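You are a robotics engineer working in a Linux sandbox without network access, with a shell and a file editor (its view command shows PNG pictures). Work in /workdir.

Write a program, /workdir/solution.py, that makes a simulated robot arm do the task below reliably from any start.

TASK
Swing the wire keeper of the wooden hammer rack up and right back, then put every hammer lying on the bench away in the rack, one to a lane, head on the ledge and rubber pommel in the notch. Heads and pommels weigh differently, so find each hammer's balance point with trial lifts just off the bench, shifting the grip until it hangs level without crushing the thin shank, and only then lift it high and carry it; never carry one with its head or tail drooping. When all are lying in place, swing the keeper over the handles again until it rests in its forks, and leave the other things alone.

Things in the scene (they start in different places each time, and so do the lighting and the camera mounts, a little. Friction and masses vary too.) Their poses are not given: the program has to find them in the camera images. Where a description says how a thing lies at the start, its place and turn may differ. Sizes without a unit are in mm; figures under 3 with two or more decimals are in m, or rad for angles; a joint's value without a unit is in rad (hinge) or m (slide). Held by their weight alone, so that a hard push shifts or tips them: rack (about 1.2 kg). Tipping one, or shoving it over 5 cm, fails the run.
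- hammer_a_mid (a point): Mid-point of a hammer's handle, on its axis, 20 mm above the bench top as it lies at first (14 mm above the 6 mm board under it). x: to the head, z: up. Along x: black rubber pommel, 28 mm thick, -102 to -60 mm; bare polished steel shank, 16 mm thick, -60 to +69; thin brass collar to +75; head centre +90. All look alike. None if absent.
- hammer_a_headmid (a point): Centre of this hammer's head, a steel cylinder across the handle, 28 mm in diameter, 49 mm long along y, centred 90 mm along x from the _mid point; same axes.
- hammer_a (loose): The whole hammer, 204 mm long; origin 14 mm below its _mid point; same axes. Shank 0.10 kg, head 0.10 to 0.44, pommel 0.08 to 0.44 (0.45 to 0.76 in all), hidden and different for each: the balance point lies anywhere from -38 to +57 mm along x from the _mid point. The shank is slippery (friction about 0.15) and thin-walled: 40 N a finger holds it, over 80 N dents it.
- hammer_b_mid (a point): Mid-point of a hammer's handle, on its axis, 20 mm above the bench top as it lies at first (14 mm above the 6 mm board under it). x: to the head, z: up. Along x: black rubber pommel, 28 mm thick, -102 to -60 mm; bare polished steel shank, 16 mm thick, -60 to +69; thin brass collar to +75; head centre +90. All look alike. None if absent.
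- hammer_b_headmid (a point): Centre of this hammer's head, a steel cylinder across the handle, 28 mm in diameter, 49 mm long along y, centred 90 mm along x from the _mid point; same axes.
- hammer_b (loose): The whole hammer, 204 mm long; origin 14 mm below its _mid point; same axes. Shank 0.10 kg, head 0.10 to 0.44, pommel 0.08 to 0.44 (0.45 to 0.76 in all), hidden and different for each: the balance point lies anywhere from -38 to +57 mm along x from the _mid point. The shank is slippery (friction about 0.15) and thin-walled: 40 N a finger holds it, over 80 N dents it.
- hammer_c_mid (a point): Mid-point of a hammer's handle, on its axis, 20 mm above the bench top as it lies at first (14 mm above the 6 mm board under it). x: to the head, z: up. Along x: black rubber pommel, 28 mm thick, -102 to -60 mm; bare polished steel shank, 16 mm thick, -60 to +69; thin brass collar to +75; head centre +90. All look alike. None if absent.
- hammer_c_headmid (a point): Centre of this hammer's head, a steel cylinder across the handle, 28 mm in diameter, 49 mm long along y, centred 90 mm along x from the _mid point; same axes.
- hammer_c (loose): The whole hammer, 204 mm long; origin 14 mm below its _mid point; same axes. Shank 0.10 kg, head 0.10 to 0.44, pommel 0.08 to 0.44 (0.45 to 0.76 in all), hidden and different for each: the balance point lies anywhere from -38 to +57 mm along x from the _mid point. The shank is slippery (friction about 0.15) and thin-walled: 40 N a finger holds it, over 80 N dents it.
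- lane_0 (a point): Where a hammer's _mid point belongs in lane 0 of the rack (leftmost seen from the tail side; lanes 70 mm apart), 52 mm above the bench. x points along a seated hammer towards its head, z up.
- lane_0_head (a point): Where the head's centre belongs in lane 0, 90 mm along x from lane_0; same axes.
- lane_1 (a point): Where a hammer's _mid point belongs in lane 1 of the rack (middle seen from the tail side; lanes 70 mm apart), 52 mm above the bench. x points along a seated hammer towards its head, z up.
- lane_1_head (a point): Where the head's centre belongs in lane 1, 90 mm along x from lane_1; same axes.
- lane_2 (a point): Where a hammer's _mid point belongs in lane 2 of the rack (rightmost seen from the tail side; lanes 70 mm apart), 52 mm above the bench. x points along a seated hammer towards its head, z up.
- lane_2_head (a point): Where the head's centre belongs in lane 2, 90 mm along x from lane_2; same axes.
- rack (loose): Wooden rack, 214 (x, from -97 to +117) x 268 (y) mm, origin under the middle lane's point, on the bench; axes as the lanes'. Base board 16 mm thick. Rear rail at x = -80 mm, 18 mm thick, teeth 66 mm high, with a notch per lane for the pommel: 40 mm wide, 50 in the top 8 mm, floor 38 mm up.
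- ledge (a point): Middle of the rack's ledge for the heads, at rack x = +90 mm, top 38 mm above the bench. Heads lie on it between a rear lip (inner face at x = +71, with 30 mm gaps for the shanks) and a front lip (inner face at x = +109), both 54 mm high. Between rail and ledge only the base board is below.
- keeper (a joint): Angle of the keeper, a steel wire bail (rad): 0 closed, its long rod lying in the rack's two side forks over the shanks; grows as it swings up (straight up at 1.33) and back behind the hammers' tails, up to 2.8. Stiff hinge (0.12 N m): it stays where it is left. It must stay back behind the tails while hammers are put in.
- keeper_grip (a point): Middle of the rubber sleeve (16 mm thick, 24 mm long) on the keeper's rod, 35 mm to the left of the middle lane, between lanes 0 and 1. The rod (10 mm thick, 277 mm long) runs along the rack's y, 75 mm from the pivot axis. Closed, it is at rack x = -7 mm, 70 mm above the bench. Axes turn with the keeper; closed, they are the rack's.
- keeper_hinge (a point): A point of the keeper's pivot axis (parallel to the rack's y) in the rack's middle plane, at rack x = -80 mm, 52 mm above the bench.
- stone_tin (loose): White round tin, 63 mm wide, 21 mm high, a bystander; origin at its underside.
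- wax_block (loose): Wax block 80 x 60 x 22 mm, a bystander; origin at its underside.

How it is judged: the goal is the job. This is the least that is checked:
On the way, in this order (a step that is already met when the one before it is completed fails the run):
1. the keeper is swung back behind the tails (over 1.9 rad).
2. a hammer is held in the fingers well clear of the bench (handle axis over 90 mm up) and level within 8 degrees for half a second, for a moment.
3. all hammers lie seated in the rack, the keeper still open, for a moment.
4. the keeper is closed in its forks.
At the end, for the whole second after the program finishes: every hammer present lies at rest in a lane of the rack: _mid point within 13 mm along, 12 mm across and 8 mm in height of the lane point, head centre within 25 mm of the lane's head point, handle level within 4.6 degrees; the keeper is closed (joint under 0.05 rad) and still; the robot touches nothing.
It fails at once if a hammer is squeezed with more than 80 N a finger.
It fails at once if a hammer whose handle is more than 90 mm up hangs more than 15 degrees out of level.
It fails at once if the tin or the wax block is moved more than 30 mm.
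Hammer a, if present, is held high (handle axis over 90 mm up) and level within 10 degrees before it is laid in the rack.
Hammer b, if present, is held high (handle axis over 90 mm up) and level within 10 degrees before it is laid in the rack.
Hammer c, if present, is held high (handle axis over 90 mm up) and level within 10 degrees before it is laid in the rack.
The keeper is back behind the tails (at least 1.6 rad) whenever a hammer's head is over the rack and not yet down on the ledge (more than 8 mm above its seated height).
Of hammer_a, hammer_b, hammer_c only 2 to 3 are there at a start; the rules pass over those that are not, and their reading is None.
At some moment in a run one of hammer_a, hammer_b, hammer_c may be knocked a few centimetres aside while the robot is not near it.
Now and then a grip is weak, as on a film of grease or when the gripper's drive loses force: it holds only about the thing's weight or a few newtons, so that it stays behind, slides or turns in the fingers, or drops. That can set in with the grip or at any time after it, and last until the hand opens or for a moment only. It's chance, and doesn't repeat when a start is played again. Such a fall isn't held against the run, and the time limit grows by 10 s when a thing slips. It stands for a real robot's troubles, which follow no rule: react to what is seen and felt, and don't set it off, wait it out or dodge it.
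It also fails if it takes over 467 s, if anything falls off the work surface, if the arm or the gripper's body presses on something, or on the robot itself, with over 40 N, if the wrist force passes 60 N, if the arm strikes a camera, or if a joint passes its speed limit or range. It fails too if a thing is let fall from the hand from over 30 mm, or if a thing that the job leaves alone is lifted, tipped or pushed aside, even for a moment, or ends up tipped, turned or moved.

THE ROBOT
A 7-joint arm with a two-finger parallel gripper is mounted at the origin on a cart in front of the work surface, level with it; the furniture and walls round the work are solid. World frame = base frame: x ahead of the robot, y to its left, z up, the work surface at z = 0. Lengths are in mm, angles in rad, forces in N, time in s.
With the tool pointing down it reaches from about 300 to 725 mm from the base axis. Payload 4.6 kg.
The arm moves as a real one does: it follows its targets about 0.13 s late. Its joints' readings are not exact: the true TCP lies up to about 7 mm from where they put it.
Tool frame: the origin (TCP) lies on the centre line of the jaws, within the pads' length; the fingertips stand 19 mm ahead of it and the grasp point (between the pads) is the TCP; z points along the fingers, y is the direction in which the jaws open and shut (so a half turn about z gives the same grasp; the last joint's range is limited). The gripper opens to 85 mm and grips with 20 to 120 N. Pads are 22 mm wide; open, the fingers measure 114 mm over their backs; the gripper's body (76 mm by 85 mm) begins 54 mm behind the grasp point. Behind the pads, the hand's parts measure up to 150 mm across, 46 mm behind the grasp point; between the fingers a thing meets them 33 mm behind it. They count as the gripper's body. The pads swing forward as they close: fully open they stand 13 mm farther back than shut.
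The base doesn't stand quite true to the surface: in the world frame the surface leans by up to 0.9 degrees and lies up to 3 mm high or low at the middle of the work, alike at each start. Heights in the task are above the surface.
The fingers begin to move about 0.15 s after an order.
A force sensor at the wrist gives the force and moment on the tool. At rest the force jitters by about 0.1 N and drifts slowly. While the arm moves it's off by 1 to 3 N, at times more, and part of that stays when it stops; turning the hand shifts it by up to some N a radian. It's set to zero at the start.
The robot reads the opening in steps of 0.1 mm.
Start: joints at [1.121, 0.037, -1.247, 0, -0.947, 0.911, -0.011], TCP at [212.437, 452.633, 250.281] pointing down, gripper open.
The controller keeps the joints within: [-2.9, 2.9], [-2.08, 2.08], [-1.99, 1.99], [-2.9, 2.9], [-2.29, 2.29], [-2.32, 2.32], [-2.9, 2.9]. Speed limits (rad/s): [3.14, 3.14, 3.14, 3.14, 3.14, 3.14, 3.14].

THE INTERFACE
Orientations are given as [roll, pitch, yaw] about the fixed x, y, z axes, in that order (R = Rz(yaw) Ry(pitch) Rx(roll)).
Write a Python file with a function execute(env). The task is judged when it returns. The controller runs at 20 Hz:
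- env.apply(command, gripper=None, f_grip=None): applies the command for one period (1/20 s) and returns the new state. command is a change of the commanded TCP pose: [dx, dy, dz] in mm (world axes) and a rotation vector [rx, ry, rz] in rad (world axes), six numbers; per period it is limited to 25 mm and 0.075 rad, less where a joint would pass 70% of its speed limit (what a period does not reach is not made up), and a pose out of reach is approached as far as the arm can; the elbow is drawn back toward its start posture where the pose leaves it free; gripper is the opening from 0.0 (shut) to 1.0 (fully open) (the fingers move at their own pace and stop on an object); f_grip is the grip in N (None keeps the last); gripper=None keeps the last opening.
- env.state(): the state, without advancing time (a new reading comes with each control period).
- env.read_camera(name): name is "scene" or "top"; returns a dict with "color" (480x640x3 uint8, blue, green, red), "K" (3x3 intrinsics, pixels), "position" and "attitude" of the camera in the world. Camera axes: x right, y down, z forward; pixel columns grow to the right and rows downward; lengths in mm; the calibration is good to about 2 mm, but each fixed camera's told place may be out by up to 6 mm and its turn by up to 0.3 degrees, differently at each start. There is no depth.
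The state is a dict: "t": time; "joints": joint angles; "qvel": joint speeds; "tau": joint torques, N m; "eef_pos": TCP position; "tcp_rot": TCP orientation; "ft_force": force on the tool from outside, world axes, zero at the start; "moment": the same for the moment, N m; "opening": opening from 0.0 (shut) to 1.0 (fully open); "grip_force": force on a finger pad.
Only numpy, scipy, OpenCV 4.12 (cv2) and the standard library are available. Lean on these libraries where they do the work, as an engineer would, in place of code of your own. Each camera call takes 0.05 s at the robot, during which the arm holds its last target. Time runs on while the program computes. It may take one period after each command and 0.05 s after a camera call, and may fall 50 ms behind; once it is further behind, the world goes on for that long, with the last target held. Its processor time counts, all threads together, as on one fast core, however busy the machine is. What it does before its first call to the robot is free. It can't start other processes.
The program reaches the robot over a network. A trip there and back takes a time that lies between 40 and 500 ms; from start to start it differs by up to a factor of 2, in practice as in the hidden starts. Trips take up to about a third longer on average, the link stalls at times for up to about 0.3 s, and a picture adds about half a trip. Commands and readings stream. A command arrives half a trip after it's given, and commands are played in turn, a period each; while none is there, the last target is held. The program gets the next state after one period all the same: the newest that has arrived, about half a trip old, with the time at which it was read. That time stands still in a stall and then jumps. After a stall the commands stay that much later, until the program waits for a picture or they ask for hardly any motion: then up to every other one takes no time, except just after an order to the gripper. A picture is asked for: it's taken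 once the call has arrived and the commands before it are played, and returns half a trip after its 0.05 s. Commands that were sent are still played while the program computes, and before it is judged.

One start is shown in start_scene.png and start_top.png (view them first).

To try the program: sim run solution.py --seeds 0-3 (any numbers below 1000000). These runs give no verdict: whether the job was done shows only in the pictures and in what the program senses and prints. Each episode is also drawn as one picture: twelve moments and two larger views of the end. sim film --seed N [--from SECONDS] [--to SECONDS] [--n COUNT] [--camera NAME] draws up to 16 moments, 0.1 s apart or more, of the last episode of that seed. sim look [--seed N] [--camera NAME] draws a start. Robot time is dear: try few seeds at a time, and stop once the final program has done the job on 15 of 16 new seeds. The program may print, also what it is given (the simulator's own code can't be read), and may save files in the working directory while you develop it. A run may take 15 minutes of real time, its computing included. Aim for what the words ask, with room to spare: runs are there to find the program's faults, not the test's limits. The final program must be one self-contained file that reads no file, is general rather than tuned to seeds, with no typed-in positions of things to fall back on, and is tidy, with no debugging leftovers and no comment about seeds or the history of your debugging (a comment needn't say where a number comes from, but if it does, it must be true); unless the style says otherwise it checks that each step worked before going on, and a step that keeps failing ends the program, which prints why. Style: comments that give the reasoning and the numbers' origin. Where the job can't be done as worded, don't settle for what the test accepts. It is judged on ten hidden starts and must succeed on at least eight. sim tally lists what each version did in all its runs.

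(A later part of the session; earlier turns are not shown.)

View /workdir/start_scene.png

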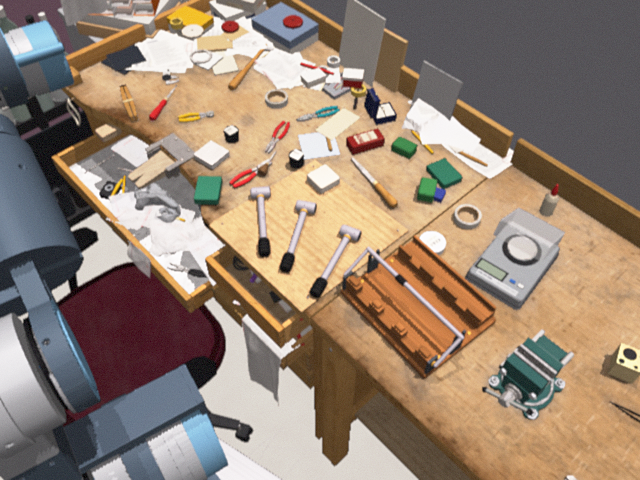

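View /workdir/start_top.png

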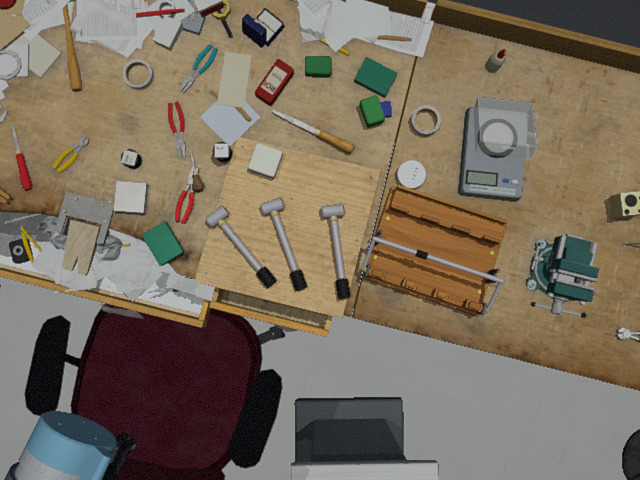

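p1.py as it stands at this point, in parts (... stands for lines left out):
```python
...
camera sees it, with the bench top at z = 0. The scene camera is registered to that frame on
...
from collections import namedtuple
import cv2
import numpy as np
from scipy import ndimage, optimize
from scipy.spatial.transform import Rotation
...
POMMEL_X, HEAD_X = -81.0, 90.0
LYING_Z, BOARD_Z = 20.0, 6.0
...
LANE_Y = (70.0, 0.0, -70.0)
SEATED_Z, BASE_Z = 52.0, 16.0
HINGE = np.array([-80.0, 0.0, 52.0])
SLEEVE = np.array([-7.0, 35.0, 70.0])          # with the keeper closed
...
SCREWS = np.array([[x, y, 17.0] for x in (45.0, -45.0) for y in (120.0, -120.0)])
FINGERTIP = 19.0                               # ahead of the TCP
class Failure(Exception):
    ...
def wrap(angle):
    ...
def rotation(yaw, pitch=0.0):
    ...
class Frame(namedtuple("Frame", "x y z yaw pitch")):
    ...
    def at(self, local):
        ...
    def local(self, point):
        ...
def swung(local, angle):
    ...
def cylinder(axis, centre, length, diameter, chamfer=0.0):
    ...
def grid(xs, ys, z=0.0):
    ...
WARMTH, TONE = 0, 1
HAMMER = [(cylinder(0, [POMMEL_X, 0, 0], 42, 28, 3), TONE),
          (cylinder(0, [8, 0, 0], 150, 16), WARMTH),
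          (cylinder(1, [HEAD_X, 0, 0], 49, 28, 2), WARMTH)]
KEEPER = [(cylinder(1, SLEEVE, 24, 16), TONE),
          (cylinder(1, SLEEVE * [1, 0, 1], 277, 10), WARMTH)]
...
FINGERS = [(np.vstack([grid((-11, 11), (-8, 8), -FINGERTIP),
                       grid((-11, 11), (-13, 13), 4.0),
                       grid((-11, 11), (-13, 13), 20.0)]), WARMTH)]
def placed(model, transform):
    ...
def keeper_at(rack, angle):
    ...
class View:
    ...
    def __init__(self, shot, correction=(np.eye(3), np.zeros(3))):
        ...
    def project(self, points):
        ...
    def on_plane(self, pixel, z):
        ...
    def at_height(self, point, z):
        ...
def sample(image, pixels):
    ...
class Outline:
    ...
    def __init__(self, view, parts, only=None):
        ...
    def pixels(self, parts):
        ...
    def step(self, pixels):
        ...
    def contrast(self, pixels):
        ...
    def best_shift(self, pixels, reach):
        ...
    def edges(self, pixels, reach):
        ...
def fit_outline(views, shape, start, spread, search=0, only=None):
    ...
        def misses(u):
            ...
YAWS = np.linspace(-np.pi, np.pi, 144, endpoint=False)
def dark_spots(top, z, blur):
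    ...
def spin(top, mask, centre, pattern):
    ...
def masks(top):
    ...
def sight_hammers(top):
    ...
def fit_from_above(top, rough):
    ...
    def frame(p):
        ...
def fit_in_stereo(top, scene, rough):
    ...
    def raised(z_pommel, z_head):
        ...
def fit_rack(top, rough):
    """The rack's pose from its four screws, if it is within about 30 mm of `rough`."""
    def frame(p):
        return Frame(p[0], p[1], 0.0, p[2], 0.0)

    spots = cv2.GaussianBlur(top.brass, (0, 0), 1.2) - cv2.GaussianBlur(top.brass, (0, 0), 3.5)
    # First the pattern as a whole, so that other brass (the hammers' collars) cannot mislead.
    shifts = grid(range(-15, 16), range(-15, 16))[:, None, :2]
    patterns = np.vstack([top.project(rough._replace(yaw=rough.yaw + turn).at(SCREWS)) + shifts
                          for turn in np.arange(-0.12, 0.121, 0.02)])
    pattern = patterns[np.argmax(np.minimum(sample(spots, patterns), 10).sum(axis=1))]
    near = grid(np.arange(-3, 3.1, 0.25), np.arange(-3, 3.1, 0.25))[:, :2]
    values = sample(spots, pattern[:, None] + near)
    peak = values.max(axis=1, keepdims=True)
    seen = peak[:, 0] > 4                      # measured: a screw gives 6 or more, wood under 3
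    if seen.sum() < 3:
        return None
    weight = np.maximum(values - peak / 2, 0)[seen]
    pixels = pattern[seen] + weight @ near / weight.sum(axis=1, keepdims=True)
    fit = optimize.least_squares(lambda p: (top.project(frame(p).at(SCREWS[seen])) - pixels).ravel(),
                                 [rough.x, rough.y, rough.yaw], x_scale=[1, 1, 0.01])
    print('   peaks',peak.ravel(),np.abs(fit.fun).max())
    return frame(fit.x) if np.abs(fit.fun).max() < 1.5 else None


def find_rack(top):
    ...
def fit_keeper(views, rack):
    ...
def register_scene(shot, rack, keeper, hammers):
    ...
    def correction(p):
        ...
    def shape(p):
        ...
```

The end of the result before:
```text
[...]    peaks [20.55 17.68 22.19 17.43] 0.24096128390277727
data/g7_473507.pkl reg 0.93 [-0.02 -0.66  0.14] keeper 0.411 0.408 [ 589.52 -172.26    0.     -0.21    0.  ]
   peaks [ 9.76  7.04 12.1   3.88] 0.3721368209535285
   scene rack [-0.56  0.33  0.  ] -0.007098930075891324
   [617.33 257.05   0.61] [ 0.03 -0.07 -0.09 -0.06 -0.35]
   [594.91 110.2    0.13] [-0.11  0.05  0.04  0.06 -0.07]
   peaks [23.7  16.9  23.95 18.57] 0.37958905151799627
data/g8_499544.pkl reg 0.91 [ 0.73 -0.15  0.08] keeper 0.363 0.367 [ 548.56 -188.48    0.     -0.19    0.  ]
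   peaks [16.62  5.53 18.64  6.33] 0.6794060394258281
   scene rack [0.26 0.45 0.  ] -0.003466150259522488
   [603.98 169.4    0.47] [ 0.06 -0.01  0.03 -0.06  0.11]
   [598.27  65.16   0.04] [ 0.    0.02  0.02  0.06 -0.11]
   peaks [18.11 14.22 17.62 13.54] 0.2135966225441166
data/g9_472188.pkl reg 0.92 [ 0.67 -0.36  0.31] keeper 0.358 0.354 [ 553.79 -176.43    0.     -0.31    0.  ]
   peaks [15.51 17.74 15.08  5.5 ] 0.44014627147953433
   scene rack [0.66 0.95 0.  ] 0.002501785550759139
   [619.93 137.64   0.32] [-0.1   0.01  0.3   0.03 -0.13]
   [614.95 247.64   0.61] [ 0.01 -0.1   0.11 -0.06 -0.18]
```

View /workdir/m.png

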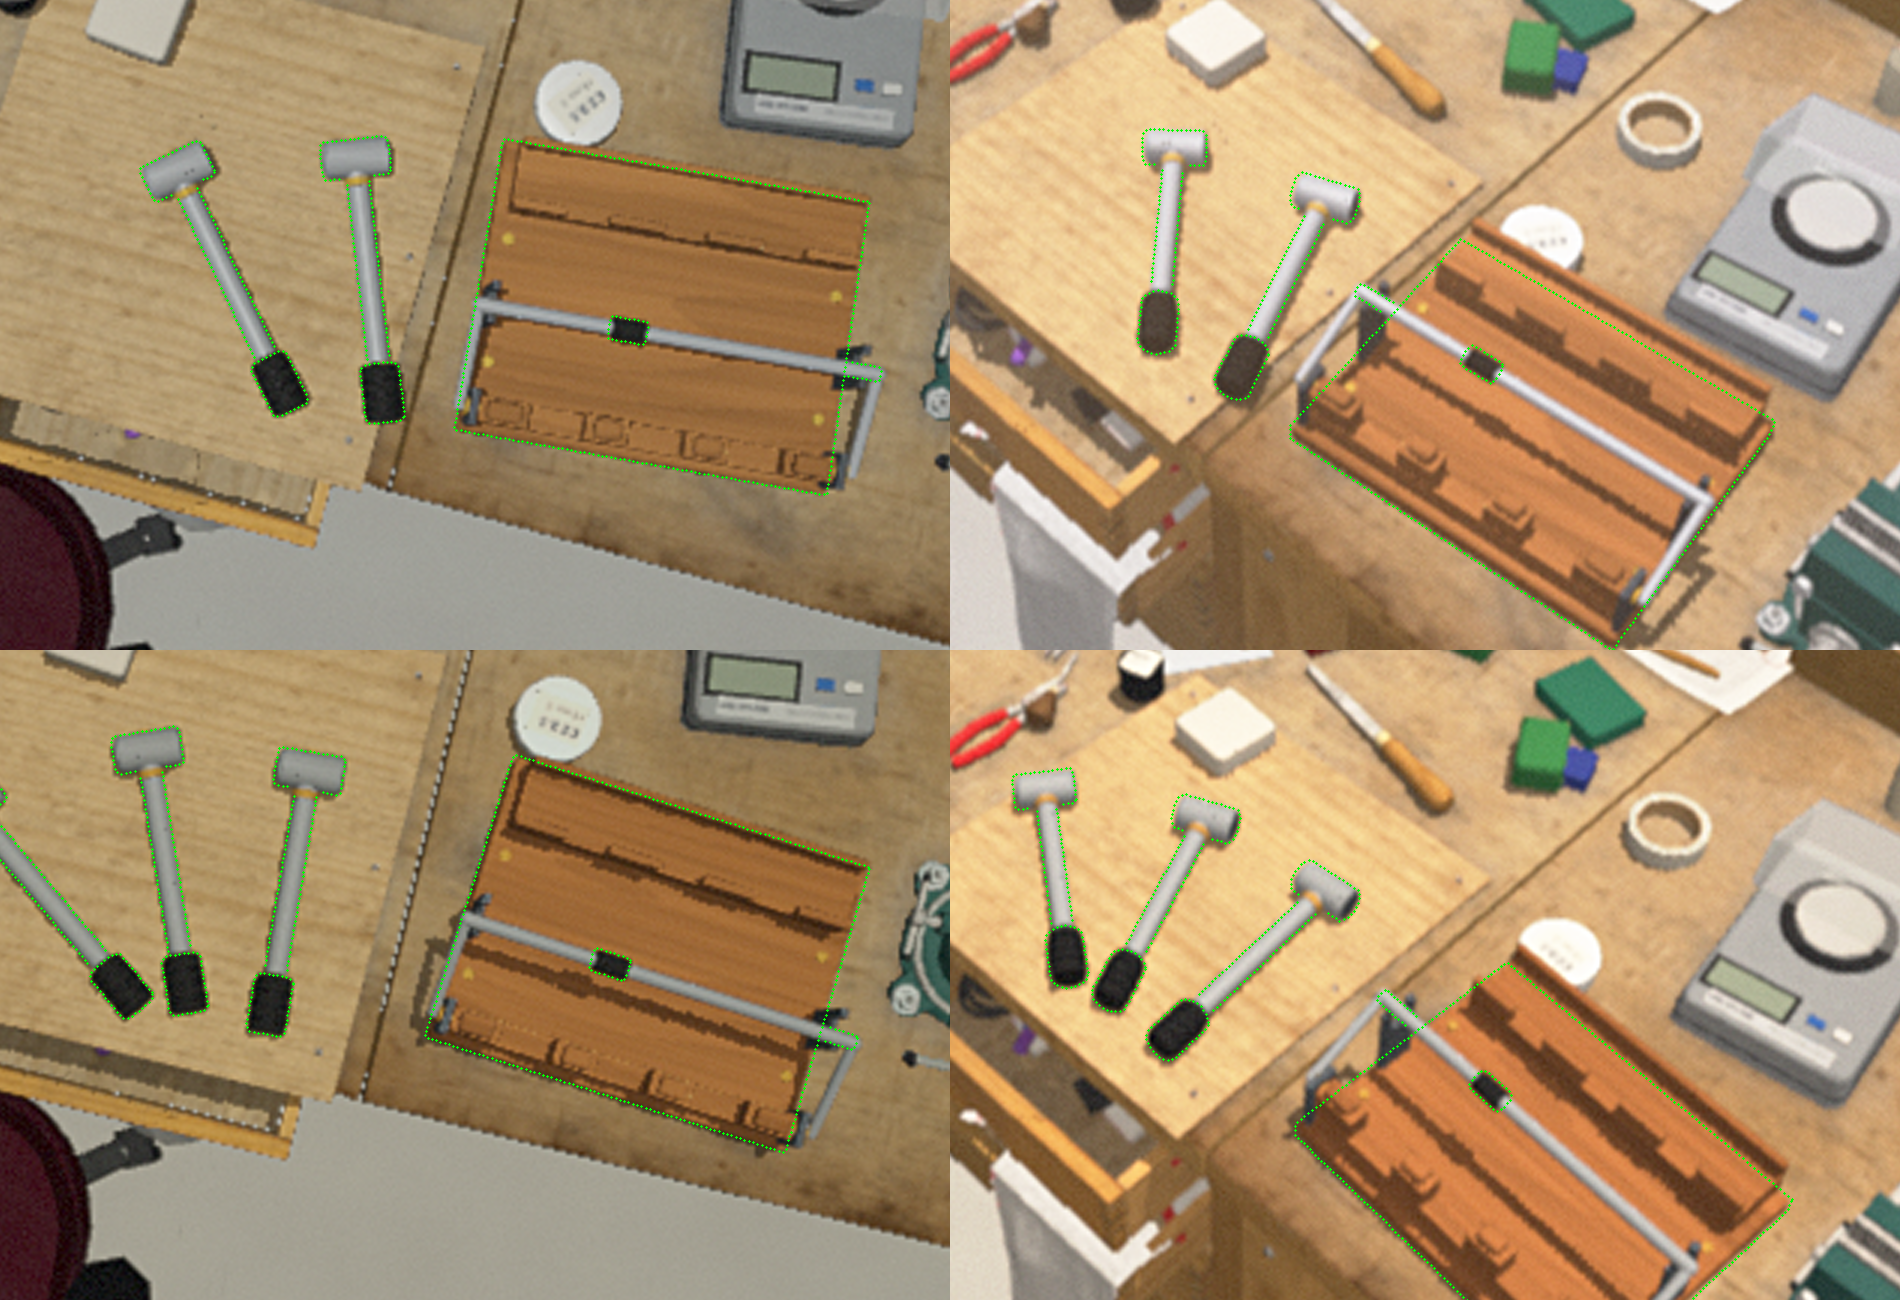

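```bash
cd /workdir; sed -i "/print('   peaks'/d; s/# measured: a screw gives 6 or more, wood under 3/# measured: a screw in plain view gives over 10/" p1.py
cat > p2.py <<'E'


def fit_fingers(scene, hand, search):
    """Where the TCP of the shut hand is seen, taking it to be at the height of `hand`."""
    def frame(p):
        return hand._replace(x=p[0], y=p[1])
    p, support = fit_outline([scene], lambda p: placed(FINGERS, frame(p).at), hand[:2], [12, 12],
                             search=search)
    print('   fingers', support)
    # The model's top lies inside the hand, so at best about two thirds of it meet an edge.
    return np.array(frame(p)[:3]) if support > 0.4 else None


def fit_pommel(scene, hammer, axes, search):
    """How far the pommel is seen from where `hammer` puts it, in the hammer's frame.

    The pommel is the one part that the hand does not hide from the scene camera. One view
    gives two numbers, so the shift is sought along two of the three `axes` only.
    """
    free = np.eye(3)[list(axes)]
    p, support = fit_outline([scene], lambda p: placed(HAMMER[:1], lambda v: hammer.at(v + p @ free)),
                             [0, 0], [20, 20], search=search)
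    print('   pommel', axes, np.round(p, 1), round(support, 2))
    return p @ free if support > 0.5 else None


# ---------------------------------------------------------------------------- arm

class Arm:
    """The arm behind its slow link. A pose is x, y, z, roll, pitch, yaw, with zero roll and
    pitch for a hand that points straight down."""

    PERIOD = 0.05
    FULL_OPENING = 85.0
    # Measured: the wrist sensor gives its moment about a point this far behind the TCP.
    SENSOR_ARM = 190.0

    def __init__(self, env):
        self.env = env
        self.state = env.state()
        self.target = self.pose()

    def pose(self):
        roll, pitch, yaw = self.state["tcp_rot"]
        return np.r_[self.state["eef_pos"], wrap(roll - np.pi), pitch, yaw]

    def opening(self):
        return self.state["opening"] * self.FULL_OPENING

    def step(self, target=None, **gripper):
        """Command one period. True if it brought a new reading, which a stalled link does not."""
        target = self.target if target is None else np.array(target, float)
        turn = Rotation.from_euler("xyz", target[3:]) * Rotation.from_euler("xyz", self.target[3:]).inv()
        before = self.state["t"]
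        self.state = self.env.apply(np.r_[target[:3] - self.target[:3], turn.as_rotvec()], **gripper)
        self.target = target
        return self.state["t"] > before

    def readings(self, count):
        """Hold still and yield the next `count` new readings."""
        while count:
            if self.step():
                count -= 1
                yield self.state

    def follow(self, path, seconds, stop=None):
        """Run along path(0..1) with a smooth start and end. False if stop() cut it short."""
        for u in np.linspace(0, 1, max(int(seconds / self.PERIOD), 5) + 1)[1:]:
            self.step(path(u * u * (3 - 2 * u)))
            if stop and stop():
                return False
        return True

    def glide(self, goal, speed=250.0, stop=None):
        """Move in a straight line at a mean speed. The peaks are 1.5 times the means, which
        keeps 250 mm/s and 0.65 rad/s inside the limits for one period."""
        start, change = self.target, goal - self.target
        distance = np.linalg.norm(change[:3])
        gentle = np.sqrt(6 * distance / 1000)  # at most 1 m/s^2, for the slippery shank
        seconds = max(distance / speed, np.linalg.norm(change[3:]) / 0.65, gentle)
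        return self.follow(lambda u: start + u * change, seconds, stop)

    def settle(self, tolerance=0.8):
        """Wait until the readings, which lag by a round trip and 0.13 s, rest at the target."""
        calm = 0
        for state in self.readings(45):
            error = self.target - self.pose()
            there = np.linalg.norm(error[:3]) < tolerance and np.abs(wrap(error[3:])).max() < 0.006
            calm = calm + 1 if there and np.abs(state["qvel"]).max() < 0.02 else 0
            if calm == 2:
                return True
        return False

    def move(self, goal, speed=250.0):
        """Move through free space and arrive."""
        for _ in range(3):
            self.glide(goal, speed)
            if self.settle():
                return
            self.target = self.pose()          # the controller drops what a period cannot reach
        raise Failure(f"the arm does not reach {np.round(goal, 2)}")

    def wrench(self):
        """Force (N) and moment (N mm) at rest, averaged to bring the 0.1 N jitter down."""
        return np.mean([np.r_[s["ft_force"], 1000 * s["moment"]] for s in self.readings(6)], axis=0)

    def creep(self, shift, force, lead):
        """From rest, feel along `shift` until something pushes back with `force`.

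        The target never gets more than `lead` ahead of the last reading. The arm is about
        14 N/mm stiff (measured), so that bounds the push however late the news of it comes.
        Returns how far the hand got, or None if it touched nothing.
        """
        length = np.linalg.norm(shift)
        direction, start, sent = shift / length, self.target, 0.0
        rest = self.wrench()[:3]
        for _ in range(int(40 / self.PERIOD)):
            reached = (self.state["eef_pos"] - start[:3]) @ direction
            if (rest - self.state["ft_force"]) @ direction > force:
                self.glide(start + np.r_[reached * direction, 0, 0, 0])
                self.settle()
                return reached
            if sent == length and reached > length - 0.6:
                return None
            sent = max(sent, min(sent + 0.15 * lead, reached + lead, length))
            self.step(start + np.r_[sent * direction, 0, 0, 0])
        raise Failure("the arm does not follow its commands")

    def spread(self, width, wait=True):
        """Set the opening of the empty or releasing hand."""
        self.step(gripper=width / self.FULL_OPENING)
        if wait and not any(abs(self.opening() - width) < 3 for _ in self.readings(60)):
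            raise Failure(f"the fingers do not go to {width:.0f} mm")

    def holds(self):
        """Shank and sleeve are both 16 mm thick; the soft pads then read 14 to 15 (measured)."""
        return 11.5 < self.opening() < 18

    def grip(self, force):
        self.step(gripper=0.0, f_grip=force)
        for state in self.readings(40):
            if state["grip_force"] > 0.7 * force or self.opening() < 8:
                break
        self.wrench()                          # lets the pads bed in
        return self.holds()


# ---------------------------------------------------------------------------- the job

SHANK_FORCE = 50.0     # between the 40 N that holds the shank and the 80 N that dents it
SLEEVE_FORCE = 20.0    # the gripper's least; the hinge needs 0.12 N m / 75 mm = 1.6 N
STRADDLE = 32.0        # opening: 8 mm either side of shank or sleeve, yet slim between hammers
SHANK_DEPTH = 9.0      # axis ahead of the TCP, which leaves the fingertips 4 mm off the board
SLEEVE_DEPTH = 3.0     # likewise for the sleeve, which has room below it
# The 22 mm pads must miss the pommel (from -60) and the rack's rear lip (from about +65).
GRIP_RANGE = (-44.0, 50.0)
TRIAL_LIFT = 18.0      # an end left on the board then puts the pommel 6 mm or more out of place
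CARRY_Z = 118.0        # handle axis: well over the 90 asked for, and the head clears the forks
TRAVEL_Z = 185.0       # TCP of the empty hand: its tips clear the upright keeper (135 mm)
KEEPER_BACK = 2.6      # right back, 0.2 rad short of the stop


def lifted(pose, height):
    return pose + [0, 0, height, 0, 0, 0]


class Setback(Exception):
    """A step did not work; the hand is empty and a fresh look may put it right."""


class Job:
    def __init__(self, env):
        self.env, self.arm = env, Arm(env)
        self.park = self.arm.target            # the start pose hides nothing from either camera
        self.ties = []                         # (bench point, arm's reading there minus that point)
        self.keeper_home = False
        self.survey()

    def say(self, text):
        print(f"{self.arm.state['t']:6.1f} s  {text}")

    # ---- seeing

    def survey(self):
        """Count the hammers, find the rack and register the scene camera."""
        for _ in range(3):
            top = View(self.env.read_camera("top"))
            self.rack = find_rack(top)
            # Measured: hammers score over 0.9 and the clutter under 0.4.
            self.hammers = [fit_from_above(top, h) for score, h in sight_hammers(top) if score > 0.6]
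            self.count = len(self.hammers)
            if self.rack is None or self.count not in (2, 3):
                continue
            self.keeper = fit_keeper([top], self.rack)
            self.correction, support = register_scene(self.env.read_camera("scene"), self.rack,
                                                      self.keeper, self.hammers)
            if support > 0.8:
                self.say(f"{self.count} hammers, keeper at {self.keeper:.2f} rad")
                return
        raise Failure("cannot make out the rack and two or three hammers in both cameras")

    def scene(self):
        return View(self.env.read_camera("scene"), self.correction)

    def look(self):
        """Take the arm out of the way and find everything afresh."""
        self.arm.glide(np.r_[self.arm.target[:2], TRAVEL_Z, self.arm.target[3:]])
        self.arm.move(self.park)
        for _ in range(3):
            top, scene = View(self.env.read_camera("top")), self.scene()
            rack, sightings = fit_rack(top, self.rack), sight_hammers(top)[:self.count]
            if rack and len(sightings) == self.count:
                print('   rack moved', np.round(self.rack.local(rack[:3]), 1), round(rack.yaw - self.rack.yaw, 3), [round(float(s), 2) for s, _ in sight_hammers(top)])
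                self.rack, self.keeper = rack, fit_keeper([top, scene], rack)
                self.hammers = [fit_in_stereo(top, scene, h) for _, h in sightings]
                for h in self.hammers: print('   hammer in rack', np.round(rack.local(h[:3]), 1), round(wrap(h.yaw - rack.yaw), 3), round(h.pitch, 3), self.lane_of(h))
                print('   keeper', round(self.keeper, 3))
                return
        raise Failure("lost sight of the rack or of a hammer")

    def lane(self, index):
        return Frame(*self.rack.at([0, LANE_Y[index], SEATED_Z]), self.rack.yaw, 0.0)

    def lane_of(self, hammer):
        """The lane in which the hammer lies seated, or None.

        Seated ends have 5 to 7 mm of play. One that is caught on a lip or a tooth lies at
        least 8 mm too high.
        """
        ends = np.array([[POMMEL_X, 0, 0], [HEAD_X, 0, 0]])
        for index in range(len(LANE_Y)):
            if np.all(np.abs(self.lane(index).local(hammer.at(ends)) - ends) < [9, 11, 6]):
                return index
        return None

    def confirm(self, scene, hammer):
        """A hammer may have been knocked since the last look, while the arm was on its way."""
        shift = fit_pommel(scene, hammer, (0, 1), search=3)
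        if shift is None or np.linalg.norm(shift) > 5:
            raise Setback("a hammer is no longer where it was seen")

    # ---- tying the arm to the bench frame

    def offset(self, point):
        """Arm reading minus bench position, linear along the line through the two ties."""
        if len(self.ties) < 2:
            return self.ties[0][1] if self.ties else np.zeros(3)
        (a, at_a), (b, at_b) = self.ties
        span = (b - a)[:2]
        return at_a + (at_b - at_a) * np.clip((point - a)[:2] @ span / (span @ span), -0.3, 1.5)

    def pose(self, point, yaw, pitch=0.0, roll=0.0):
        """The arm pose that puts the TCP at a bench point."""
        return np.r_[point + self.offset(point), roll, pitch, yaw]

    def approach(self, pose):
        self.arm.glide(np.r_[pose[:2], TRAVEL_Z, pose[3:]])
        self.arm.move(pose)

    def tie(self, show, spot, yaw, doubt, neighbours=()):
        """Show the shut fingers to the scene camera at `show`, then touch down on `spot`.

        The picture puts the TCP on a ray and the touch gives its height on that ray. `doubt`
        is how far off the arm may still be.
        """
        self.arm.spread(0.0, wait=False)
        towards = show - self.scene().position
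        facing = np.arctan2(towards[1], towards[0])    # the fingers then show side by side
        shown = self.pose(show, facing)
        self.approach(shown)
        self.arm.spread(0.0)
        scene = self.scene()
        for hammer in neighbours:
            self.confirm(scene, hammer)
        seen = fit_fingers(scene, Frame(*show, facing, 0.0), search=round(doubt))
        if seen is None:
            raise Setback("cannot make out the fingertips")

        rest = spot + [0, 0, FINGERTIP]
        above = lifted(self.pose(rest, yaw), doubt) + np.r_[show - seen, 0, 0, 0]
        self.arm.glide(np.r_[above[:2], shown[2], above[3:]])
        self.arm.move(above)
        travel = self.arm.creep(np.array([0, 0, -2 * doubt]), force=3.0, lead=1.6)
        self.arm.glide(shown)
        if travel is None:
            raise Setback("the fingertips did not touch down")
        rise = above[2] - travel + 0.3 - rest[2]       # the pads give 0.3 mm at 3 N (measured)
        self.ties.append((show, shown[:3] - scene.at_height(seen, shown[2] - rise)))
        self.say(f"arm tied to the cameras, offset {np.round(self.ties[-1][1], 1)} mm")

    def tie_at_rack(self):
        # Between the keeper's rod and the rear lip there is only the base board.
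        self.tie(self.rack.at([45, 0, 90]), self.rack.at([35, 0, BASE_Z]), self.rack.yaw, doubt=14.0)

    def tie_at_board(self):
        # The widest gap between neighbouring shanks is bare board.
        row = sorted(self.hammers, key=lambda h: h.y)
        pair = max(zip(row, row[1:]), key=lambda p: np.linalg.norm(p[0].at([20, 0, 0]) - p[1].at([20, 0, 0])))
        x, y, _ = np.mean([h.at([20, 0, 0]) for h in pair], axis=0)
        self.tie(np.array([x, y, 66.0]), np.array([x, y, BOARD_Z]), np.mean([h.yaw for h in pair]),
                 doubt=8.0, neighbours=pair)

    # ---- keeper

    def at_sleeve(self, angle, lean, back=0.0):
        """Hand across the sleeve, leaning towards the heads by `lean`, drawn `back` along its axis."""
        tcp = swung(SLEEVE, angle) + rotation(0.0, lean) @ [0, 0, SLEEVE_DEPTH + back]
        return self.pose(self.rack.at(tcp), self.rack.yaw + np.pi / 2, roll=lean)

    def swing_keeper(self, goal):
        """Swing the keeper in strokes, like a ratchet.

        A rubber sleeve twisting between the pads would drag the light rack about, so the hand
        turns with it. The arm runs out of reach at a lean of 0.6 rad (measured); with strokes
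        of under 0.6 rad it leans only half that far either way.
        """
        arm, closing = self.arm, goal < self.keeper
        self.keeper_home = False
        # The last 5 mm into the forks are made by feel.
        end = 0.07 if closing else goal
        angles = np.linspace(self.keeper, end, int(abs(end - self.keeper) / 0.58) + 2)
        stroke = angles[1] - angles[0]
        arm.spread(STRADDLE, wait=False)
        self.approach(self.at_sleeve(angles[0], stroke / 2, back=28))
        arm.spread(STRADDLE)
        try:
            shift = self.at_sleeve(angles[0], stroke / 2)[:3] - arm.target[:3]
            if arm.creep(shift, force=4.0, lead=3.0) is not None:
                raise Setback("the fingers met the keeper instead of straddling it")
            for angle in angles[:-1]:
                if angle != angles[0]:
                    arm.spread(STRADDLE)
                    arm.move(self.at_sleeve(angle, stroke / 2))
                rest = arm.state["ft_force"]
                if not arm.grip(SLEEVE_FORCE):
                    raise Setback("the sleeve is not between the fingers")
                f0 = arm.state["ft_force"] - rest

                def trouble():
                    return not arm.holds() or np.linalg.norm(arm.state["ft_force"] - rest) > 20

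                if not arm.follow(lambda u: self.at_sleeve(angle + u * stroke, (0.5 - u) * stroke),
                                  seconds=1.5, stop=trouble):
                    raise Setback("the keeper slipped or jammed")
                arm.settle(tolerance=1.5)
                print('   stroke', round(angle, 2), np.round(f0, 1), np.round(arm.state["ft_force"] - rest, 1), round(arm.opening(), 1), np.round(arm.state['joints'], 2))
            if closing:
                shift = self.at_sleeve(-0.07, -stroke / 2)[:3] - arm.target[:3]
                t = arm.creep(shift, force=6.0, lead=1.2)
                print('   home', t)
                self.keeper_home = t is not None
        finally:
            arm.spread(STRADDLE)
            axis = Rotation.from_euler("xyz", arm.target[3:]).apply([0, 0, 1])
            arm.glide(arm.target + np.r_[35 * axis, 0, 0, 0])
        self.say("keeper swung " + ("into its forks" if closing else "back"))

    # ---- hammers

    def at_shank(self, hammer, grip):
        return self.pose(hammer.at([grip, 0, SHANK_DEPTH]), hammer.yaw, hammer.pitch)

    def near_rack(self, hammer):
        """Whether the hand, 127 mm across its knuckles, could meet the rack at this hammer."""
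        return any(abs(self.rack.local(hammer.at([x, 0, 0]))[1]) < 134 + 65 for x in GRIP_RANGE)

    def straddle(self, hammer, grip):
        """Feel down to the shank from just over the hammers' tops. False if something is in the way."""
        pose = self.at_shank(hammer, grip)
        above = lifted(pose, 26)
        self.arm.glide(np.r_[self.arm.target[:2], max(self.arm.target[2], above[2]), self.arm.target[3:]])
        self.arm.glide(np.r_[above[:2], self.arm.target[2], above[3:]])
        if self.near_rack(hammer):
            # The knuckles could land on a fork before the fingertips get that low.
            above = np.r_[above[:2], self.arm.target[2], above[3:]]
        self.arm.move(above)
        return self.arm.creep(pose[:3] - above[:3], force=4.0, lead=2.8) is None

    def pommel_rise(self, hammer, bias):
        """How much higher than it should be the pommel of the held hammer is; inf if it is gone."""
        shift = fit_pommel(self.scene(), Frame(*hammer.at(bias), *hammer[3:]), (1, 2), search=5)
        return np.inf if shift is None or not self.arm.holds() else shift[2]

    def hangs_level(self, hammer, grip, bias, slack=0.0):
        """Level within 3 degrees, or within the 4 mm of height that the camera can tell."""
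        return abs(self.pommel_rise(hammer, bias)) < max(4.0, 0.05 * (grip - POMMEL_X)) + slack

    def weigh(self, tare, yaw):
        """The weight carried, and how far towards the head of the grip it acts."""
        load = self.arm.wrench() - tare
        force, moment = load[:3] @ rotation(yaw), load[3:] @ rotation(yaw)
        # A free hammer pulls straight down. A push along the handle is friction at an end that
        # is still on the board; below 0.4 N it is jitter, and better left out.
        drag = force[0] if abs(force[0]) > 0.4 else 0.0
        print('   load', np.round(force, 2), np.round(moment))
        return -force[2], (moment[1] + drag * Arm.SENSOR_ARM) / max(-force[2], 1.0)

    def balance(self, hammer, grip):
        """Trial lifts, shifting the grip until the hammer hangs level from its balance point.

        Ends with the hammer held just off the bench. Returns the hammer's pose as it lay, the
        grip, its weight, and where the scene camera sees its pommel relative to the model.
        """
        arm = self.arm
        low, high = GRIP_RANGE
        arm.spread(STRADDLE, wait=False)
        self.approach(lifted(self.at_shank(hammer, grip), 50) * [1, 1, 1, 1, 0, 1])
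        arm.spread(STRADDLE)
        self.confirm(self.scene(), hammer)
        tare = arm.wrench()
        for grip in (grip, high - 5, low + 15):
            if self.straddle(hammer, grip):
                break
        else:
            raise Setback("there is no room for the fingers beside the shank")

        for _ in range(7):
            if hammer.pitch == 0:
                tare = arm.wrench()            # turning the hand would shift the sensor's zero
            if not arm.grip(SHANK_FORCE):
                raise Setback("the shank is not between the fingers")
            # Trial lifts hardly move a hammer along its axis, but a slip can.
            bias = fit_pommel(self.scene(), hammer, (0, 1), search=5)
            if bias is None:
                raise Setback("cannot see the pommel of the gripped hammer")
            if abs(bias[0]) > 3:
                hammer, grip = Frame(*hammer.at([bias[0], 0, 0]), *hammer[3:]), grip - bias[0]
                bias[0] = 0.0
            # A hammer that lies aslant is levelled about its upper end.
            top = max(hammer.at([[POMMEL_X, 0, 0], [HEAD_X, 0, 0]])[:, 2])
            hanging = hammer._replace(z=top + TRIAL_LIFT, pitch=0.0)
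            down = arm.target
            arm.move(self.at_shank(hanging, grip), speed=35)
            level = self.hangs_level(hanging, grip, bias)
            weight, off = self.weigh(tare, hammer.yaw)
            self.say(f"trial at {grip:+.0f} mm: {weight:.1f} N, acting {off:+.1f} mm from the grip, "
                     + ("level" if level else "not level"))
            # The lightest hammer weighs 4.4 N; with less than 4 N it has not left the board.
            better = np.clip(grip + off, low, high) if weight > 2 else grip
            if level and weight > 4 and abs(better - grip) < 3 and abs(off) < 15:
                return hammer, grip, weight, bias

            arm.glide(lifted(down, 0.5), speed=25)
            arm.settle(tolerance=1.5)
            arm.spread(STRADDLE)
            if hammer.pitch == 0 and not self.near_rack(hammer):
                arm.move(self.at_shank(hammer, better), speed=60)
            elif not self.straddle(hammer, better):
                if self.straddle(hammer, grip):
                    self.pull_clear(hammer)
                raise Setback("the rack is in the way of the balance point")
            grip = better
        arm.spread(STRADDLE)
        raise Setback("the hammer would not hang level")

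    def pull_clear(self, hammer):
        """Slide the straddled hammer 40 mm away from the side of the rack, just off the bench."""
        side = self.rack.local(hammer[:3])[1]
        if abs(side) > 134 and self.arm.grip(SHANK_FORCE):
            away = rotation(self.rack.yaw) @ [0, 40 * np.sign(side), 0]
            self.arm.move(lifted(self.arm.target, 8), speed=25)
            self.arm.creep(away, force=10.0, lead=4.0)
            self.arm.creep(np.array([0, 0, -10.0]), force=8.0, lead=2.0)

    def put_away(self, hammer, lane):
        """Balance a hammer, lift it high, carry it over its lane and seat it."""
        arm = self.arm
        if abs(hammer.pitch) < 0.05:           # flat, give or take the board's edge
            hammer = hammer._replace(pitch=0.0)
        hammer, grip, weight, bias = self.balance(hammer, 10.0)

        def lower(onto, fast_to):
            """Bring it down until the hand presses on it, so that letting go drops nothing."""
            pose = self.at_shank(onto, grip)
            arm.glide(lifted(pose, fast_to), speed=100)
            arm.settle()
            if not arm.holds():
                raise Setback("the hammer fell from the fingers")
            travel = arm.creep(np.array([0, 0, -fast_to - 8.0]), force=weight + 2, lead=2.8)
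            print('   seat', travel and round(fast_to - travel, 1))
            arm.spread(STRADDLE)

        high = hammer._replace(z=CARRY_Z, pitch=0.0)
        arm.move(self.at_shank(high, grip), speed=100)
        # The picture and the wait make up the half second that it must be seen to hang level.
        arm.wrench()
        if not self.hangs_level(high, grip, bias, slack=3.0):
            if arm.holds():
                lower(hammer, fast_to=35)
            raise Setback("the hammer slipped when lifted high")

        seat = self.lane(lane)
        over = seat._replace(z=CARRY_Z)
        arm.glide(self.at_shank(over, grip), speed=150, stop=lambda: not arm.holds())
        arm.settle()
        if not arm.holds():
            raise Setback("the hammer fell on the way")
        # Level, it clears the lips until it is 16 mm over its seat. One that has turned or
        # sunk in the fingers is felt down from higher up, and the rack then levels it.
        lower(seat, fast_to=20 if self.hangs_level(over, grip, bias, slack=4.0) else 50)
        self.say(f"hammer laid in lane {lane}")

    def next_hammer(self, loose):
        """The hammer nearest the rack and the farthest lane needed, so that nothing is carried
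        over another hammer. One that already lies on the rack takes the nearest free lane."""
        hammer = min(loose, key=lambda h: np.linalg.norm(self.rack.local(h[:3])))
        taken = [self.lane_of(h) for h in self.hammers]
        free = [i for i in range(len(LANE_Y)) if i not in taken]
        side = self.rack.local(hammer[:3])[1]
        if abs(side) < 110:
            return hammer, min(free, key=lambda i: abs(LANE_Y[i] - side))
        return hammer, free[len(loose) - 1]

    def run(self):
        """Look, do the next thing that the pictures call for, and look again."""
        rounds = self.count + 2 + 7            # a round a hammer, two for the keeper, and spares
        for _ in range(rounds):
            loose = [h for h in self.hammers if self.lane_of(h) is None]
            try:
                if not self.ties:
                    self.tie_at_rack()
                if not loose:
                    # Near the forks the cameras tell the angle only roughly; the touch is finer.
                    if self.keeper_home and self.keeper < 0.1:
                        self.say("done: all hammers seated, keeper closed")
                        return
                    self.swing_keeper(0.0)
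                elif self.keeper < KEEPER_BACK - 0.3:
                    self.swing_keeper(KEEPER_BACK)
                else:
                    if len(self.ties) < 2:
                        self.tie_at_board()
                    self.put_away(*self.next_hammer(loose))
            except Setback as setback:
                self.say(f"setback: {setback}")
                self.arm.spread(STRADDLE)
            self.look()
        raise Failure(f"the job is still not done after {rounds} rounds")


def execute(env):
    try:
        Job(env).run()
    except Failure as failure:
        print(f"giving up: {failure}")
E
cat > hook.py <<'E'


_execute = execute
def execute(env):
    import pickle
    class W:
        log=[];pics=[]
        def state(s): return env.state()
        def apply(s,c,**k):
            r=env.apply(c,**k); s.log.append(r); return r
        def read_camera(s,n):
            r=env.read_camera(n); s.pics.append((n,s.log[-1] if s.log else None,r)); return r
    w=W()
    try: _execute(w)
    finally:
        name='data/r%d.pkl'%int(w.pics[0][2]['position'][0]*1000); print(name)
        pickle.dump((w.log,w.pics),open(name,'wb'))
E
cat p1.py p2.py hook.py > dev.py; cat > t2.py <<'E'
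from dev import *
import pickle
d=pickle.load(open('data/g0_498377.pkl','rb'))
top=View(d['top'][0]);rack=find_rack(top);H=[fit_from_above(top,h) for s,h in sight_hammers(top) if s>.6]
c,_=register_scene(d['scene'][0],rack,fit_keeper([top],rack),H)
log,pics=pickle.load(open('e1.pkl','rb'));I=[]
for i in (0,1):
    s=pics[i][1];v=View(pics[i][3],c);h=Frame(*(s['eef_pos']-[0,0,4]),.456,0);p=fit_fingers(v,h,13);print(s['eef_pos']-p)
    im=cv2.resize(pics[i][3]['color'],None,fx=10,fy=10,interpolation=cv2.INTER_CUBIC);parts=placed(FINGERS,Frame(*p,.456,0).at)
    for q in Outline(v,parts).pixels(parts): cv2.circle(im,tuple(((q+.5)*10).astype(int)),2,(0,255,0),-1)
    u,w=(v.project(p)*10).astype(int);I.append(im[w-250:w+200,u-250:u+250])
for i,g,l in ((2,0,0),(3,0,14),(4,25,0),(5,25,14),(6,-25,0),(7,-25,14)):
    v=View(pics[i][3],c);fit_pommel(v,H[1]._replace(z=20+l),(1,2) if l else (0,1),5)
cv2.imwrite('m.png',np.hstack(I))
E
python3 t2.py
```

View /workdir/m.png

```text
   fingers 0.55
[-7.9470503 -1.5196135  4.       ]
   fingers 0.5945945945945946
[-3.88011309  0.84309687  4.        ]
   pommel (0, 1) [ 0.6 -0.1] 0.95
   pommel (1, 2) [-2.9 -7.1] 1.0
   pommel (0, 1) [ 2.  -1.9] 1.0
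   pommel (1, 2) [-3.1 -6.1] 1.0
   pommel (0, 1) [ 3.2 -2.5] 1.0
   pommel (1, 2) [-2.9  3.8] 1.0
```

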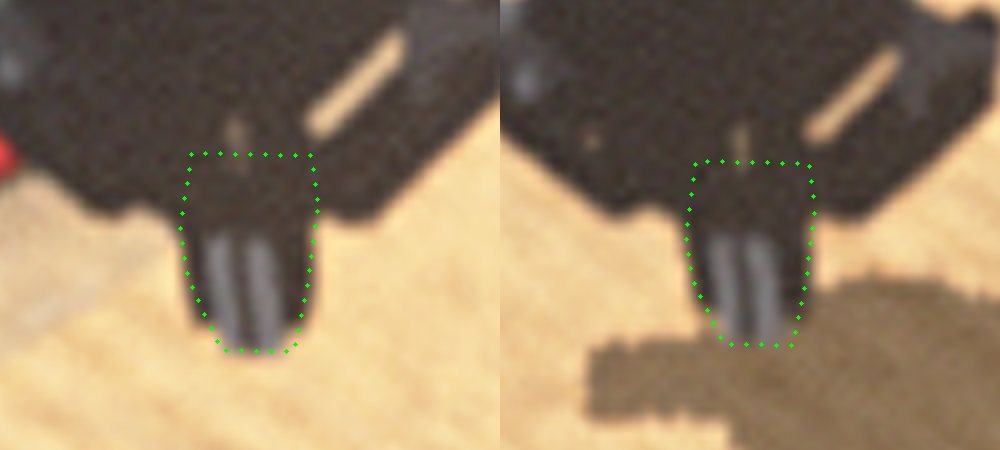

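```bash
cd /workdir; time sim run dev.py --seeds 1
```

```text
seed 1: ran (278.41 s, 2.17 s of it while the program computed)
  peaks (forces smoothed over 0.04 s; joint_speed as a share of its limit): {'wrist_N': 35.22, 'joint_speed': 0.41}
  printed:
       0.0 s  3 hammers, keeper at 0.26 rad
       fingers 0.5238095238095238
      16.3 s  arm tied to the cameras, offset [  4.8 -11.    2.1] mm
       stroke 0.26 [ 5.3 -1.8  0.1] [ 0.8 -4.9  4.7] 15.0 [-0.25 -0.06 -1.65 -0.02 -0.83  0.48 -1.49]
       stroke 0.73 [ 0.1 -0.2  0.8] [-1.8 -3.   8.2] 15.0 [-0.25 -0.17 -1.72 -0.02 -0.89  0.47 -1.49]
       stroke 1.2 [ 2.3 -0.6  1.2] [-7.5  0.8 18.3] 15.0 [-0.24 -0.28 -1.81 -0.02 -0.95  0.43 -1.48]
       stroke 1.67 [ 1.3 -0.6 -1.9] [-10.    2.9  12.7] 15.0 [-0.23 -0.36 -1.91 -0.02 -1.    0.37 -1.47]
       stroke 2.13 [ 0.3 -0.2 -4.3] [-7.8  3.9  6. ] 15.0 [-0.23 -0.37 -1.96 -0.02 -1.09  0.23 -1.46]
      52.1 s  keeper swung back
       rack moved [-1.4 -0.1  0. ] 0.003 [1.0, 1.0, 1.0, 0.31]
       hammer in rack [-59.1 366.8  19.8] 0.563 0.002 None
       hammer in rack [-27.3 259.4  20.2] 0.141 -0.002 None
       hammer in rack [-91.9 427.6  19.7] 0.9 0.005 None
       keeper 2.622
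       pommel (0, 1) [1.1 0.5] 0.98
       pommel (0, 1) [1.1 0.1] 1.0
       fingers 0.631578947368421
      69.3 s  arm tied to the cameras, offset [ 5.2 -8.1  4.2] mm
       pommel (0, 1) [0.9 0.4] 1.0
       pommel (0, 1) [ 1.  -4.4] 1.0
       pommel (1, 2) [ 3.6 14.8] 0.95
       load [ 0.25  0.19 -6.19] [ 41. 131.  16.]
      84.9 s  trial at +10 mm: 6.2 N, acting +21.3 mm from the grip, not level
       pommel (0, 1) [-2.1 -2.3] 1.0
       pommel (1, 2) [-0.3  1.7] 1.0
       load [ 0.22  0.01 -6.57] [17. 81.  1.]
      91.9 s  trial at +31 mm: 6.6 N, acting +12.4 mm from the grip, level
       pommel (0, 1) [-2.2 -2.6] 1.0
       pommel (1, 2) [-0.2  0.5] 1.0
       load [ 0.14 -0.01 -6.54] [18. -5. -3.]
      98.8 s  trial at +44 mm: 6.5 N, acting -0.7 mm from the grip, level
       pommel (1, 2) [-0.3  2.7] 1.0
       pommel (1, 2) [1.2 0.4] 1.0
       seat 0.2
     112.4 s  hammer laid in lane 2
       rack moved [-0.   0.1  0. ] 0.0 [1.0, 1.0, 1.0, 0.31]
       hammer in rack [-58.9 366.7  19.8] 0.563 0.002 None
       hammer in rack [-91.7 427.6  19.7] 0.9 0.005 None
       hammer in rack [ -3.1 -72.6  53.2] 0.001 -0.018 2
       keeper 2.621
       pommel (0, 1) [1.2 0.3] 1.0
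       pommel (0, 1) [ 1.1 -0.2] 1.0
       pommel (1, 2) [-2.7 -9.9] 1.0
       load [ 0.02  0.1  -5.66] [  70. -206.  -37.]
     135.9 s  trial at +10 mm: 5.7 N, acting -36.3 mm from the grip, not level
       pommel (0, 1) [ 2.3 -1.5] 1.0
       pommel (1, 2) [ 0.3 -0. ] 1.0
       load [-0.03  0.08 -6.19] [  6. -51.  -0.]
     143.1 s  trial at -26 mm: 6.2 N, acting -8.2 mm from the grip, level
       pommel (0, 1) [ 2.6 -1. ] 1.0
       pommel (1, 2) [-0.1  0.2] 1.0
       load [-0.1   0.03 -6.2 ] [ 1.  3. -2.]
     150.1 s  trial at -34 mm: 6.2 N, acting +0.5 mm from the grip, level
       pommel (1, 2) [-0.5  0.9] 1.0
       pommel (1, 2) [ 0.3 -1. ] 1.0
       seat -0.2
     163.8 s  hammer laid in lane 1
       rack moved [ 0.1 -0.   0. ] -0.0 [1.0, 1.0, 1.0, 0.31]
       hammer in rack [-91.9 427.6  19.7] 0.9 0.005 None
       hammer in rack [ 1.4 -1.9 52.9] 0.001 -0.007 1
       hammer in rack [ -3.1 -72.5  53.2] 0.001 -0.018 2
       keeper 2.623
       pommel (0, 1) [ 1.4 -0.2] 1.0
       pommel (0, 1) [ 1.4 -0.7] 1.0
       pommel (1, 2) [-0.1  1. ] 1.0
       load [ 0.12 -0.05 -6.65] [ -2. 106.  -1.]
     186.6 s  trial at +10 mm: 6.7 N, acting +16.0 mm from the grip, level
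       pommel (0, 1) [ 0.4 -0.9] 1.0
       pommel (1, 2) [0.  0.5] 1.0
       load [ 0.1  -0.08 -6.54] [-3.  5.  4.]
     193.4 s  trial at +26 mm: 6.5 N, acting +0.7 mm from the grip, level
       pommel (1, 2) [-0.3  2.7] 1.0
       pommel (1, 2) [-0.5  1. ] 1.0
       seat 0.2
     207.4 s  hammer laid in lane 0
       rack moved [-0.  0.  0.] 0.0 [1.0, 1.0, 1.0, 0.31]
       hammer in rack [-0.1 67.2 53.3] 0.0 -0.01 0
       hammer in rack [ 1.4 -1.8 52.8] 0.001 -0.007 1
       hammer in rack [ -3.1 -72.5  53.2] 0.001 -0.018 2
       keeper 2.622
       stroke 2.62 [ 3.5 -2.2 -2.1] [  9.6  -3.1 -13.3] 15.0 [-0.27  0.26 -1.31  0.01 -0.97  0.85 -1.51]
       stroke 2.11 [-2.3  0.9  3.6] [  3.4  -0.9 -11.1] 15.0 [-0.27  0.34 -1.19  0.01 -0.9   0.96 -1.51]
       stroke 1.6 [-2.4  0.8  2.8] [ 2.5  0.6 -0.3] 15.1 [-0.28  0.45 -1.07  0.01 -0.83  1.05 -1.52]
       stroke 1.09 [-0.1 -0.2 -0.2] [6.2 0.9 0.5] 15.1 [-0.28  0.57 -0.97  0.01 -0.76  1.1  -1.52]
       stroke 0.58 [ 1.5 -0.3 -1. ] [ 9.4 -1.1  0.6] 15.1 [-0.28  0.66 -0.93  0.01 -0.71  1.1  -1.52]
       home 7.807759857007981
     271.0 s  keeper swung into its forks
       rack moved [-0.1 -0.   0. ] 0.0 [0.86, 0.84, 0.78]
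       hammer in rack [ 1.3 -1.8 53. ] 0.0 -0.008 1
       hammer in rack [-0.2 67.2 53.4] 0.0 -0.01 0
       hammer in rack [ -3.2 -72.4  53.4] 0.001 -0.019 2
       keeper 0.011
     275.2 s  done: all hammers seated, keeper closed
    data/r498194.pkl
seed 1 drawn, picture: /workdir/pics/film_12_1.png
1 run

real	4m7.559s
user	0m0.031s
sys	0m0.000s
```

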